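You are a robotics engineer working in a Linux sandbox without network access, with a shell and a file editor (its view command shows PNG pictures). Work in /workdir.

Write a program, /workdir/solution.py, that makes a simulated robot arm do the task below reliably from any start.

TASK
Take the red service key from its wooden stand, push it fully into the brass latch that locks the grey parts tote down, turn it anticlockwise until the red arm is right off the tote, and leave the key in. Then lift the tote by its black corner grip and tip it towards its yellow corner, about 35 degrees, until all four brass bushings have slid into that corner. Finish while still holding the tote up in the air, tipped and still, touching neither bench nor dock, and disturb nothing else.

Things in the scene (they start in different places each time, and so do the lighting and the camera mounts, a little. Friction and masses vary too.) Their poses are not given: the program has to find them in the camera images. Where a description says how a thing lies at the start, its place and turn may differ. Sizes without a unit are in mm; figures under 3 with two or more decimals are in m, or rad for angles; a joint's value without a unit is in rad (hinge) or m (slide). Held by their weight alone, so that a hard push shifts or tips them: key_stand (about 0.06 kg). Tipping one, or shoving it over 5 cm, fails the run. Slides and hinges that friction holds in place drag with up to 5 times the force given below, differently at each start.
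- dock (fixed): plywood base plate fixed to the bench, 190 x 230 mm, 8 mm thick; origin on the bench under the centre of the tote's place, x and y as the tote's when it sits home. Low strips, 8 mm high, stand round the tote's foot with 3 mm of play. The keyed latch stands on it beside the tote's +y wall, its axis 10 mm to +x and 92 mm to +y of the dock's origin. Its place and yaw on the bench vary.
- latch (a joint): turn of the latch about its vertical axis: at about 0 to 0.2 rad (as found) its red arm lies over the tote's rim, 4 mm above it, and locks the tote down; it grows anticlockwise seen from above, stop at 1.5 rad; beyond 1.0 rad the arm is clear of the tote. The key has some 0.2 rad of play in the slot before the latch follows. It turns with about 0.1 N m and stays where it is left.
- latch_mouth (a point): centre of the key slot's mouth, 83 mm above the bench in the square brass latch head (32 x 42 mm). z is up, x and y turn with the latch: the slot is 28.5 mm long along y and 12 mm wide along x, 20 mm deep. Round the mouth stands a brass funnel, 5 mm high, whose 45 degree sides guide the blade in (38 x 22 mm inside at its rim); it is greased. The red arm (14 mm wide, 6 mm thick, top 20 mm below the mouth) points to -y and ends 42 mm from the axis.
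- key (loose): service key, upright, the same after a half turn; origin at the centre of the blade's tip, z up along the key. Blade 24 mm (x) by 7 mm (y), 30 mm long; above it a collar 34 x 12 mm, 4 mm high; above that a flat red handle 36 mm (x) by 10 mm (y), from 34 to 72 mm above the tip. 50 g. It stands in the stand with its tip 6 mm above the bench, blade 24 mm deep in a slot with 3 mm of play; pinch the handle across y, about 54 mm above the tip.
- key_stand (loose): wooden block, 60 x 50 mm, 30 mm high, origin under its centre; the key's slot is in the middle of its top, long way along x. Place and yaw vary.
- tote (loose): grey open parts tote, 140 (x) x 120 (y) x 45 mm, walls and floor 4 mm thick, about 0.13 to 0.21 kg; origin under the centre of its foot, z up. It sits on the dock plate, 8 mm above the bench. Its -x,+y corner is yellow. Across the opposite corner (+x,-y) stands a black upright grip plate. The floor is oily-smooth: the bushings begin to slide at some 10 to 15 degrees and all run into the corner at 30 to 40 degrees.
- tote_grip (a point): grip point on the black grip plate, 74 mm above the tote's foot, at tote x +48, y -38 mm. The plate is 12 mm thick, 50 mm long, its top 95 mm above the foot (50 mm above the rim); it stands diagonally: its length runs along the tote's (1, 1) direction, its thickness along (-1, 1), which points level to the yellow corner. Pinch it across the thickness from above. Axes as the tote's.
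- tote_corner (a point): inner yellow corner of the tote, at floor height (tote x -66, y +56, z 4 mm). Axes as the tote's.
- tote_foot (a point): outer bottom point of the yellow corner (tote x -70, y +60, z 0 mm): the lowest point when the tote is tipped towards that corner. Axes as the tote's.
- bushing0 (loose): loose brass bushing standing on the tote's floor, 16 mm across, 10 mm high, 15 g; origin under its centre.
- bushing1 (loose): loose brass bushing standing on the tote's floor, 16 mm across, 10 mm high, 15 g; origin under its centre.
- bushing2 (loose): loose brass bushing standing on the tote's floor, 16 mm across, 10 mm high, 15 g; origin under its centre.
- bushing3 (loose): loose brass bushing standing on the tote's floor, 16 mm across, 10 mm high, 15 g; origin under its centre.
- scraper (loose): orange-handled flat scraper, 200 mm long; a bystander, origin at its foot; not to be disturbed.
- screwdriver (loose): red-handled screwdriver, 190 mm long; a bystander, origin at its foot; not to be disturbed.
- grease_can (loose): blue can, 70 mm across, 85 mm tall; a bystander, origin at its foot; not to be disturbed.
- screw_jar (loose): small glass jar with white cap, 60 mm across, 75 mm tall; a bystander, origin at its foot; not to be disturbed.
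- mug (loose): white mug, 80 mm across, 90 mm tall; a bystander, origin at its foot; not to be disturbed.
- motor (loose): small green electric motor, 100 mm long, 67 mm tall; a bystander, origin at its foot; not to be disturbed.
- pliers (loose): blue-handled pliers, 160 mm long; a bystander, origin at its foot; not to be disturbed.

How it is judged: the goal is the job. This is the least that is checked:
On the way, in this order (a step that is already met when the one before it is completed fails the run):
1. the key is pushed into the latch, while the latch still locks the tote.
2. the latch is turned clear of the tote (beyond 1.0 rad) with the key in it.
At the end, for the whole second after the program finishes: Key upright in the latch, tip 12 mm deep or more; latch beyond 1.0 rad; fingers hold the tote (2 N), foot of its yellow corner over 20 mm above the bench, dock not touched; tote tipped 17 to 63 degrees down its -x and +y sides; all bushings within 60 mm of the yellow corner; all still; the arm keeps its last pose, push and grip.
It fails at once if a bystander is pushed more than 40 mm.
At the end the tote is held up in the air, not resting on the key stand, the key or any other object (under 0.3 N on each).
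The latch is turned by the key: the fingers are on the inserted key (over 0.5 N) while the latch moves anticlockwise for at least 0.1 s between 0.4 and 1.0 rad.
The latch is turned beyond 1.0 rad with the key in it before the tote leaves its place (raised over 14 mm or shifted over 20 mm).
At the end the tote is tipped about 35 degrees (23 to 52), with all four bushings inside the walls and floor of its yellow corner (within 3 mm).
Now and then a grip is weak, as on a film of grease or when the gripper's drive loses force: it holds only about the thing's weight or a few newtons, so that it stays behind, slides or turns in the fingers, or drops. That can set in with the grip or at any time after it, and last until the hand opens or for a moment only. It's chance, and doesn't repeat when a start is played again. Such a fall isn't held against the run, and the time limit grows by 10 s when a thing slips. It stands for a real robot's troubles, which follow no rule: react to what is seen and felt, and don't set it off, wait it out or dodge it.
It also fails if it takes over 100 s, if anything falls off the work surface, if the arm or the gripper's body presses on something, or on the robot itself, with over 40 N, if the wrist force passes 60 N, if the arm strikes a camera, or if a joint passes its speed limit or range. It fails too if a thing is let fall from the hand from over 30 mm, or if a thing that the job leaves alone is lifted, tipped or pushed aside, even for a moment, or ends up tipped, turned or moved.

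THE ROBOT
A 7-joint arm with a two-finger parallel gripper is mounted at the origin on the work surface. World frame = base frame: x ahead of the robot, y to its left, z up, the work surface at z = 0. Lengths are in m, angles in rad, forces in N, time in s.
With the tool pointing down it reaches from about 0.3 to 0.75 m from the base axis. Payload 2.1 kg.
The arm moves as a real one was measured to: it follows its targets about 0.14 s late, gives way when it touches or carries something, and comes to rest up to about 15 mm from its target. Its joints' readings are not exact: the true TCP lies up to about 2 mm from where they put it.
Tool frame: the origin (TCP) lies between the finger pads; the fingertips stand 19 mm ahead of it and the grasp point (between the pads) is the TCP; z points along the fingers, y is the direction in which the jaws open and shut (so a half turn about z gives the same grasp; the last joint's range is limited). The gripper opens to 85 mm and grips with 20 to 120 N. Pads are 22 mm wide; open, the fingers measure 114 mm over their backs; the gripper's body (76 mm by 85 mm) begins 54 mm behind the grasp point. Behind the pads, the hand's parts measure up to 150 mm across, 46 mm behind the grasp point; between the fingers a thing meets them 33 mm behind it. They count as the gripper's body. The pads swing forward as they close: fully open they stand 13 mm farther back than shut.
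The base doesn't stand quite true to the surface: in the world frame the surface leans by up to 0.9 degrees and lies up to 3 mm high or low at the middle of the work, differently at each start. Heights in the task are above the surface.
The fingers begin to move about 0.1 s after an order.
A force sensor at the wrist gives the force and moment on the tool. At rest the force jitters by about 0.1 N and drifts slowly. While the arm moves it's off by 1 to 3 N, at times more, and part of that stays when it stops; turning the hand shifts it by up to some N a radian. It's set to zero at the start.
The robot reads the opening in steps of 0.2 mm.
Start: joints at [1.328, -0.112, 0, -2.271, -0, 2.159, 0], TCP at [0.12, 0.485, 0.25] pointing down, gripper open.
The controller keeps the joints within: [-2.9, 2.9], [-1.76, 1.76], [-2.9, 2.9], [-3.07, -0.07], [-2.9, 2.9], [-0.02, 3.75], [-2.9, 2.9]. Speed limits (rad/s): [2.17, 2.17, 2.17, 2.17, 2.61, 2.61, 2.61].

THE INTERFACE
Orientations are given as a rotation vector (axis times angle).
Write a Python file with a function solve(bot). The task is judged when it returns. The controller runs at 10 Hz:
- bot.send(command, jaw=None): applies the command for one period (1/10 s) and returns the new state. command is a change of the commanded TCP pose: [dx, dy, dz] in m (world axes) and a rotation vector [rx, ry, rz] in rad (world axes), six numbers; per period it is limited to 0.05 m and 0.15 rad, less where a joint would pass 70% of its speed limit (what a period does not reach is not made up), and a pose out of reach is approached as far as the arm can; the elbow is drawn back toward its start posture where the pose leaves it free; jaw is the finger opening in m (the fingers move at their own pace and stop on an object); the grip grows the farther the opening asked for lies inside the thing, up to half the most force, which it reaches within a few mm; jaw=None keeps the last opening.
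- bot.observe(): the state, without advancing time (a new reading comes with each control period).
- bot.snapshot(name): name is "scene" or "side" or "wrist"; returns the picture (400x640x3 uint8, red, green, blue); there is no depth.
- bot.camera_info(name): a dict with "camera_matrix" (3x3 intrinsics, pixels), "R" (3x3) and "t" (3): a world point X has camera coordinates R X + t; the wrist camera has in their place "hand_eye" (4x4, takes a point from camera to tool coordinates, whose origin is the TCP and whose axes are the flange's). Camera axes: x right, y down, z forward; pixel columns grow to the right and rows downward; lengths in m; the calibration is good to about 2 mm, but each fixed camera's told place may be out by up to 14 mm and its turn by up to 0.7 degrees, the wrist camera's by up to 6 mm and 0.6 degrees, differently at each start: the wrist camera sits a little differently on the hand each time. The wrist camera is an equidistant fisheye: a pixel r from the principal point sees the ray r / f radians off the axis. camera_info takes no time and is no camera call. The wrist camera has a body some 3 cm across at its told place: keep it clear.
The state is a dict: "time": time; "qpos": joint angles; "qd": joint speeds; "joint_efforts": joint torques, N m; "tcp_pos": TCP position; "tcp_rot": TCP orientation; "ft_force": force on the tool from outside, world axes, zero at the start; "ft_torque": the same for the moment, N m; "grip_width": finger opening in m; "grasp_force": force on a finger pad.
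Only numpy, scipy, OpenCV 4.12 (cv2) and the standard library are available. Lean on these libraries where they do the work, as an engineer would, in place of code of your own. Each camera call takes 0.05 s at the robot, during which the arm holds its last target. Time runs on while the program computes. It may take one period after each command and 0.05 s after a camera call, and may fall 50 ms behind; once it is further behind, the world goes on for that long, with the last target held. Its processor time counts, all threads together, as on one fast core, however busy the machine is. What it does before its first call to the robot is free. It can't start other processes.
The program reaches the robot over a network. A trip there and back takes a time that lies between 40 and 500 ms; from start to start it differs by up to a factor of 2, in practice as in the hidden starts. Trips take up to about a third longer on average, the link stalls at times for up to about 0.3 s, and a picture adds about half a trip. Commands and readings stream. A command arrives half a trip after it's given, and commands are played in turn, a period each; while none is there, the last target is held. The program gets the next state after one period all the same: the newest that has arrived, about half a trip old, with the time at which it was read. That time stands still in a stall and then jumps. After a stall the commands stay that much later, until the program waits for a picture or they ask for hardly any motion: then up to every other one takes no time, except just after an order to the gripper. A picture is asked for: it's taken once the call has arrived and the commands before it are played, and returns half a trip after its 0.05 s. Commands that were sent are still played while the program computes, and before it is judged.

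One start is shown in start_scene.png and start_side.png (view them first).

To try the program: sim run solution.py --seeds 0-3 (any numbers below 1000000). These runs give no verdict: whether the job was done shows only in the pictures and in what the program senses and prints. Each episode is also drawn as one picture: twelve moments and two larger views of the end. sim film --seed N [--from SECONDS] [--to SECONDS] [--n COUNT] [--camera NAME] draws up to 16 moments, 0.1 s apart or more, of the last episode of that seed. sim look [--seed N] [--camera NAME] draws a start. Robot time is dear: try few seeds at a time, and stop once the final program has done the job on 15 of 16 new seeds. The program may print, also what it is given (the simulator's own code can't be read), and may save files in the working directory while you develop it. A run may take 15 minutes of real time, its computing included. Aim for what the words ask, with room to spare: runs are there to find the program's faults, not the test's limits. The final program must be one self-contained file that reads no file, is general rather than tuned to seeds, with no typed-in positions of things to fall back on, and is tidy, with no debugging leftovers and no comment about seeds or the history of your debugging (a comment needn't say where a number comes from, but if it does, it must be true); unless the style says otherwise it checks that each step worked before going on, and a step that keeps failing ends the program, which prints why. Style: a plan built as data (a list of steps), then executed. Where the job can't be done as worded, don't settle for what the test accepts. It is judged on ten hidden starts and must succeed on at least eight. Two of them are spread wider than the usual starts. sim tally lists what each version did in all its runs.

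View /workdir/start_scene.png

View /workdir/start_side.png

```bash
cd /workdir; ls -la; sim --help; sim run --help; sim look --help; sim film --help; nproc; python3 -c "import scipy,cv2,numpy;print(scipy.__version__,cv2.__version__,numpy.__version__)"
```

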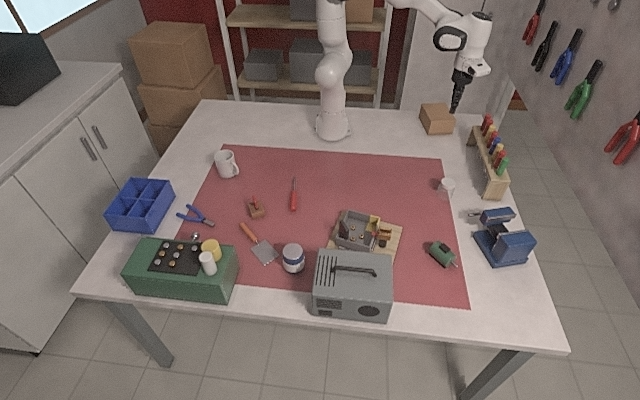

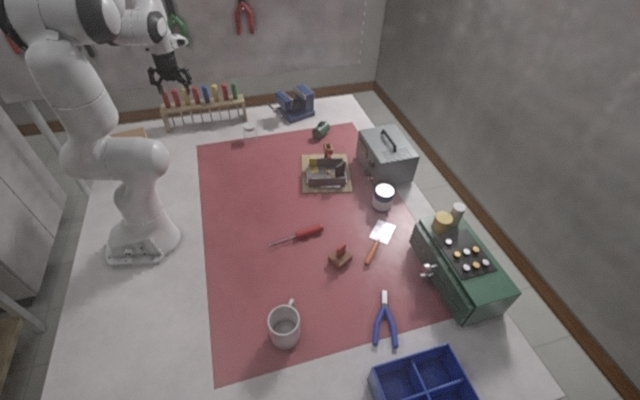

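```text
total 712
drwxr-xr-x  3 agent agent   4096 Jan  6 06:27 .
drwxr-xr-x 23 root  root    4096 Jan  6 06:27 ..
drwxr-xr-x  2 agent agent   4096 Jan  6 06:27 pics
-rw-r--r--  1 agent agent 393478 Jan  1  1970 start_scene.png
-rw-r--r--  1 agent agent 318840 Jan  1  1970 start_side.png
usage: sim [-h] {run,look,film,tally} ...

positional arguments:
  {run,look,film,tally}

options:
  -h, --help            show this help message and exit
usage: sim run [-h] [--seeds SEEDS] [--film] program

positional arguments:
  program

options:
  -h, --help     show this help message and exit
  --seeds SEEDS
  --film
usage: sim look [-h] [--seed SEED] [--camera CAMERA]

options:
  -h, --help       show this help message and exit
  --seed SEED
  --camera CAMERA
usage: sim film [-h] [--seed SEED] [--from START] [--to STOP] [--n N]
                [--camera CAMERA]

options:
  -h, --help       show this help message and exit
  --seed SEED
  --from START
  --to STOP
  --n N
  --camera CAMERA
4
1.16.1 4.12.0 2.3.5
```

```bash
cd /workdir; for s in 0 1 2 3 4 5; do sim look --seed $s; done; sim look --seed 0 --camera wrist; ls -la pics; sim tally
```

```text
picture: /workdir/pics/look_1.png
picture: /workdir/pics/look_2.png
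picture: /workdir/pics/look_3.png
picture: /workdir/pics/look_4.png
picture: /workdir/pics/look_5.png
picture: /workdir/pics/look_6.png
picture: /workdir/pics/look_7.png
total 2676
drwxr-xr-x 2 agent agent   4096 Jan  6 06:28 .
drwxr-xr-x 3 agent agent   4096 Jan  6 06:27 ..
-rw-r--r-- 1 agent agent 392845 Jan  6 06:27 look_1.png
-rw-r--r-- 1 agent agent 399095 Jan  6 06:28 look_2.png
-rw-r--r-- 1 agent agent 397813 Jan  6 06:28 look_3.png
-rw-r--r-- 1 agent agent 394741 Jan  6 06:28 look_4.png
-rw-r--r-- 1 agent agent 400956 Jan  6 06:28 look_5.png
-rw-r--r-- 1 agent agent 401897 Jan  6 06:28 look_6.png
-rw-r--r-- 1 agent agent 329595 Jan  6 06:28 look_7.png
no runs yet
```

```bash
cd /workdir; python3 -c "
import cv2,numpy as np
I=[cv2.imread(f'pics/look_{i}.png') for i in range(1,7)]
print(I[0].shape)
cv2.imwrite('m.png',np.vstack([np.hstack(I[i:i+2]) for i in (0,2,4)]))"
```

View /workdir/m.png

View /workdir/pics/look_7.png

```text
(400, 640, 3)
```

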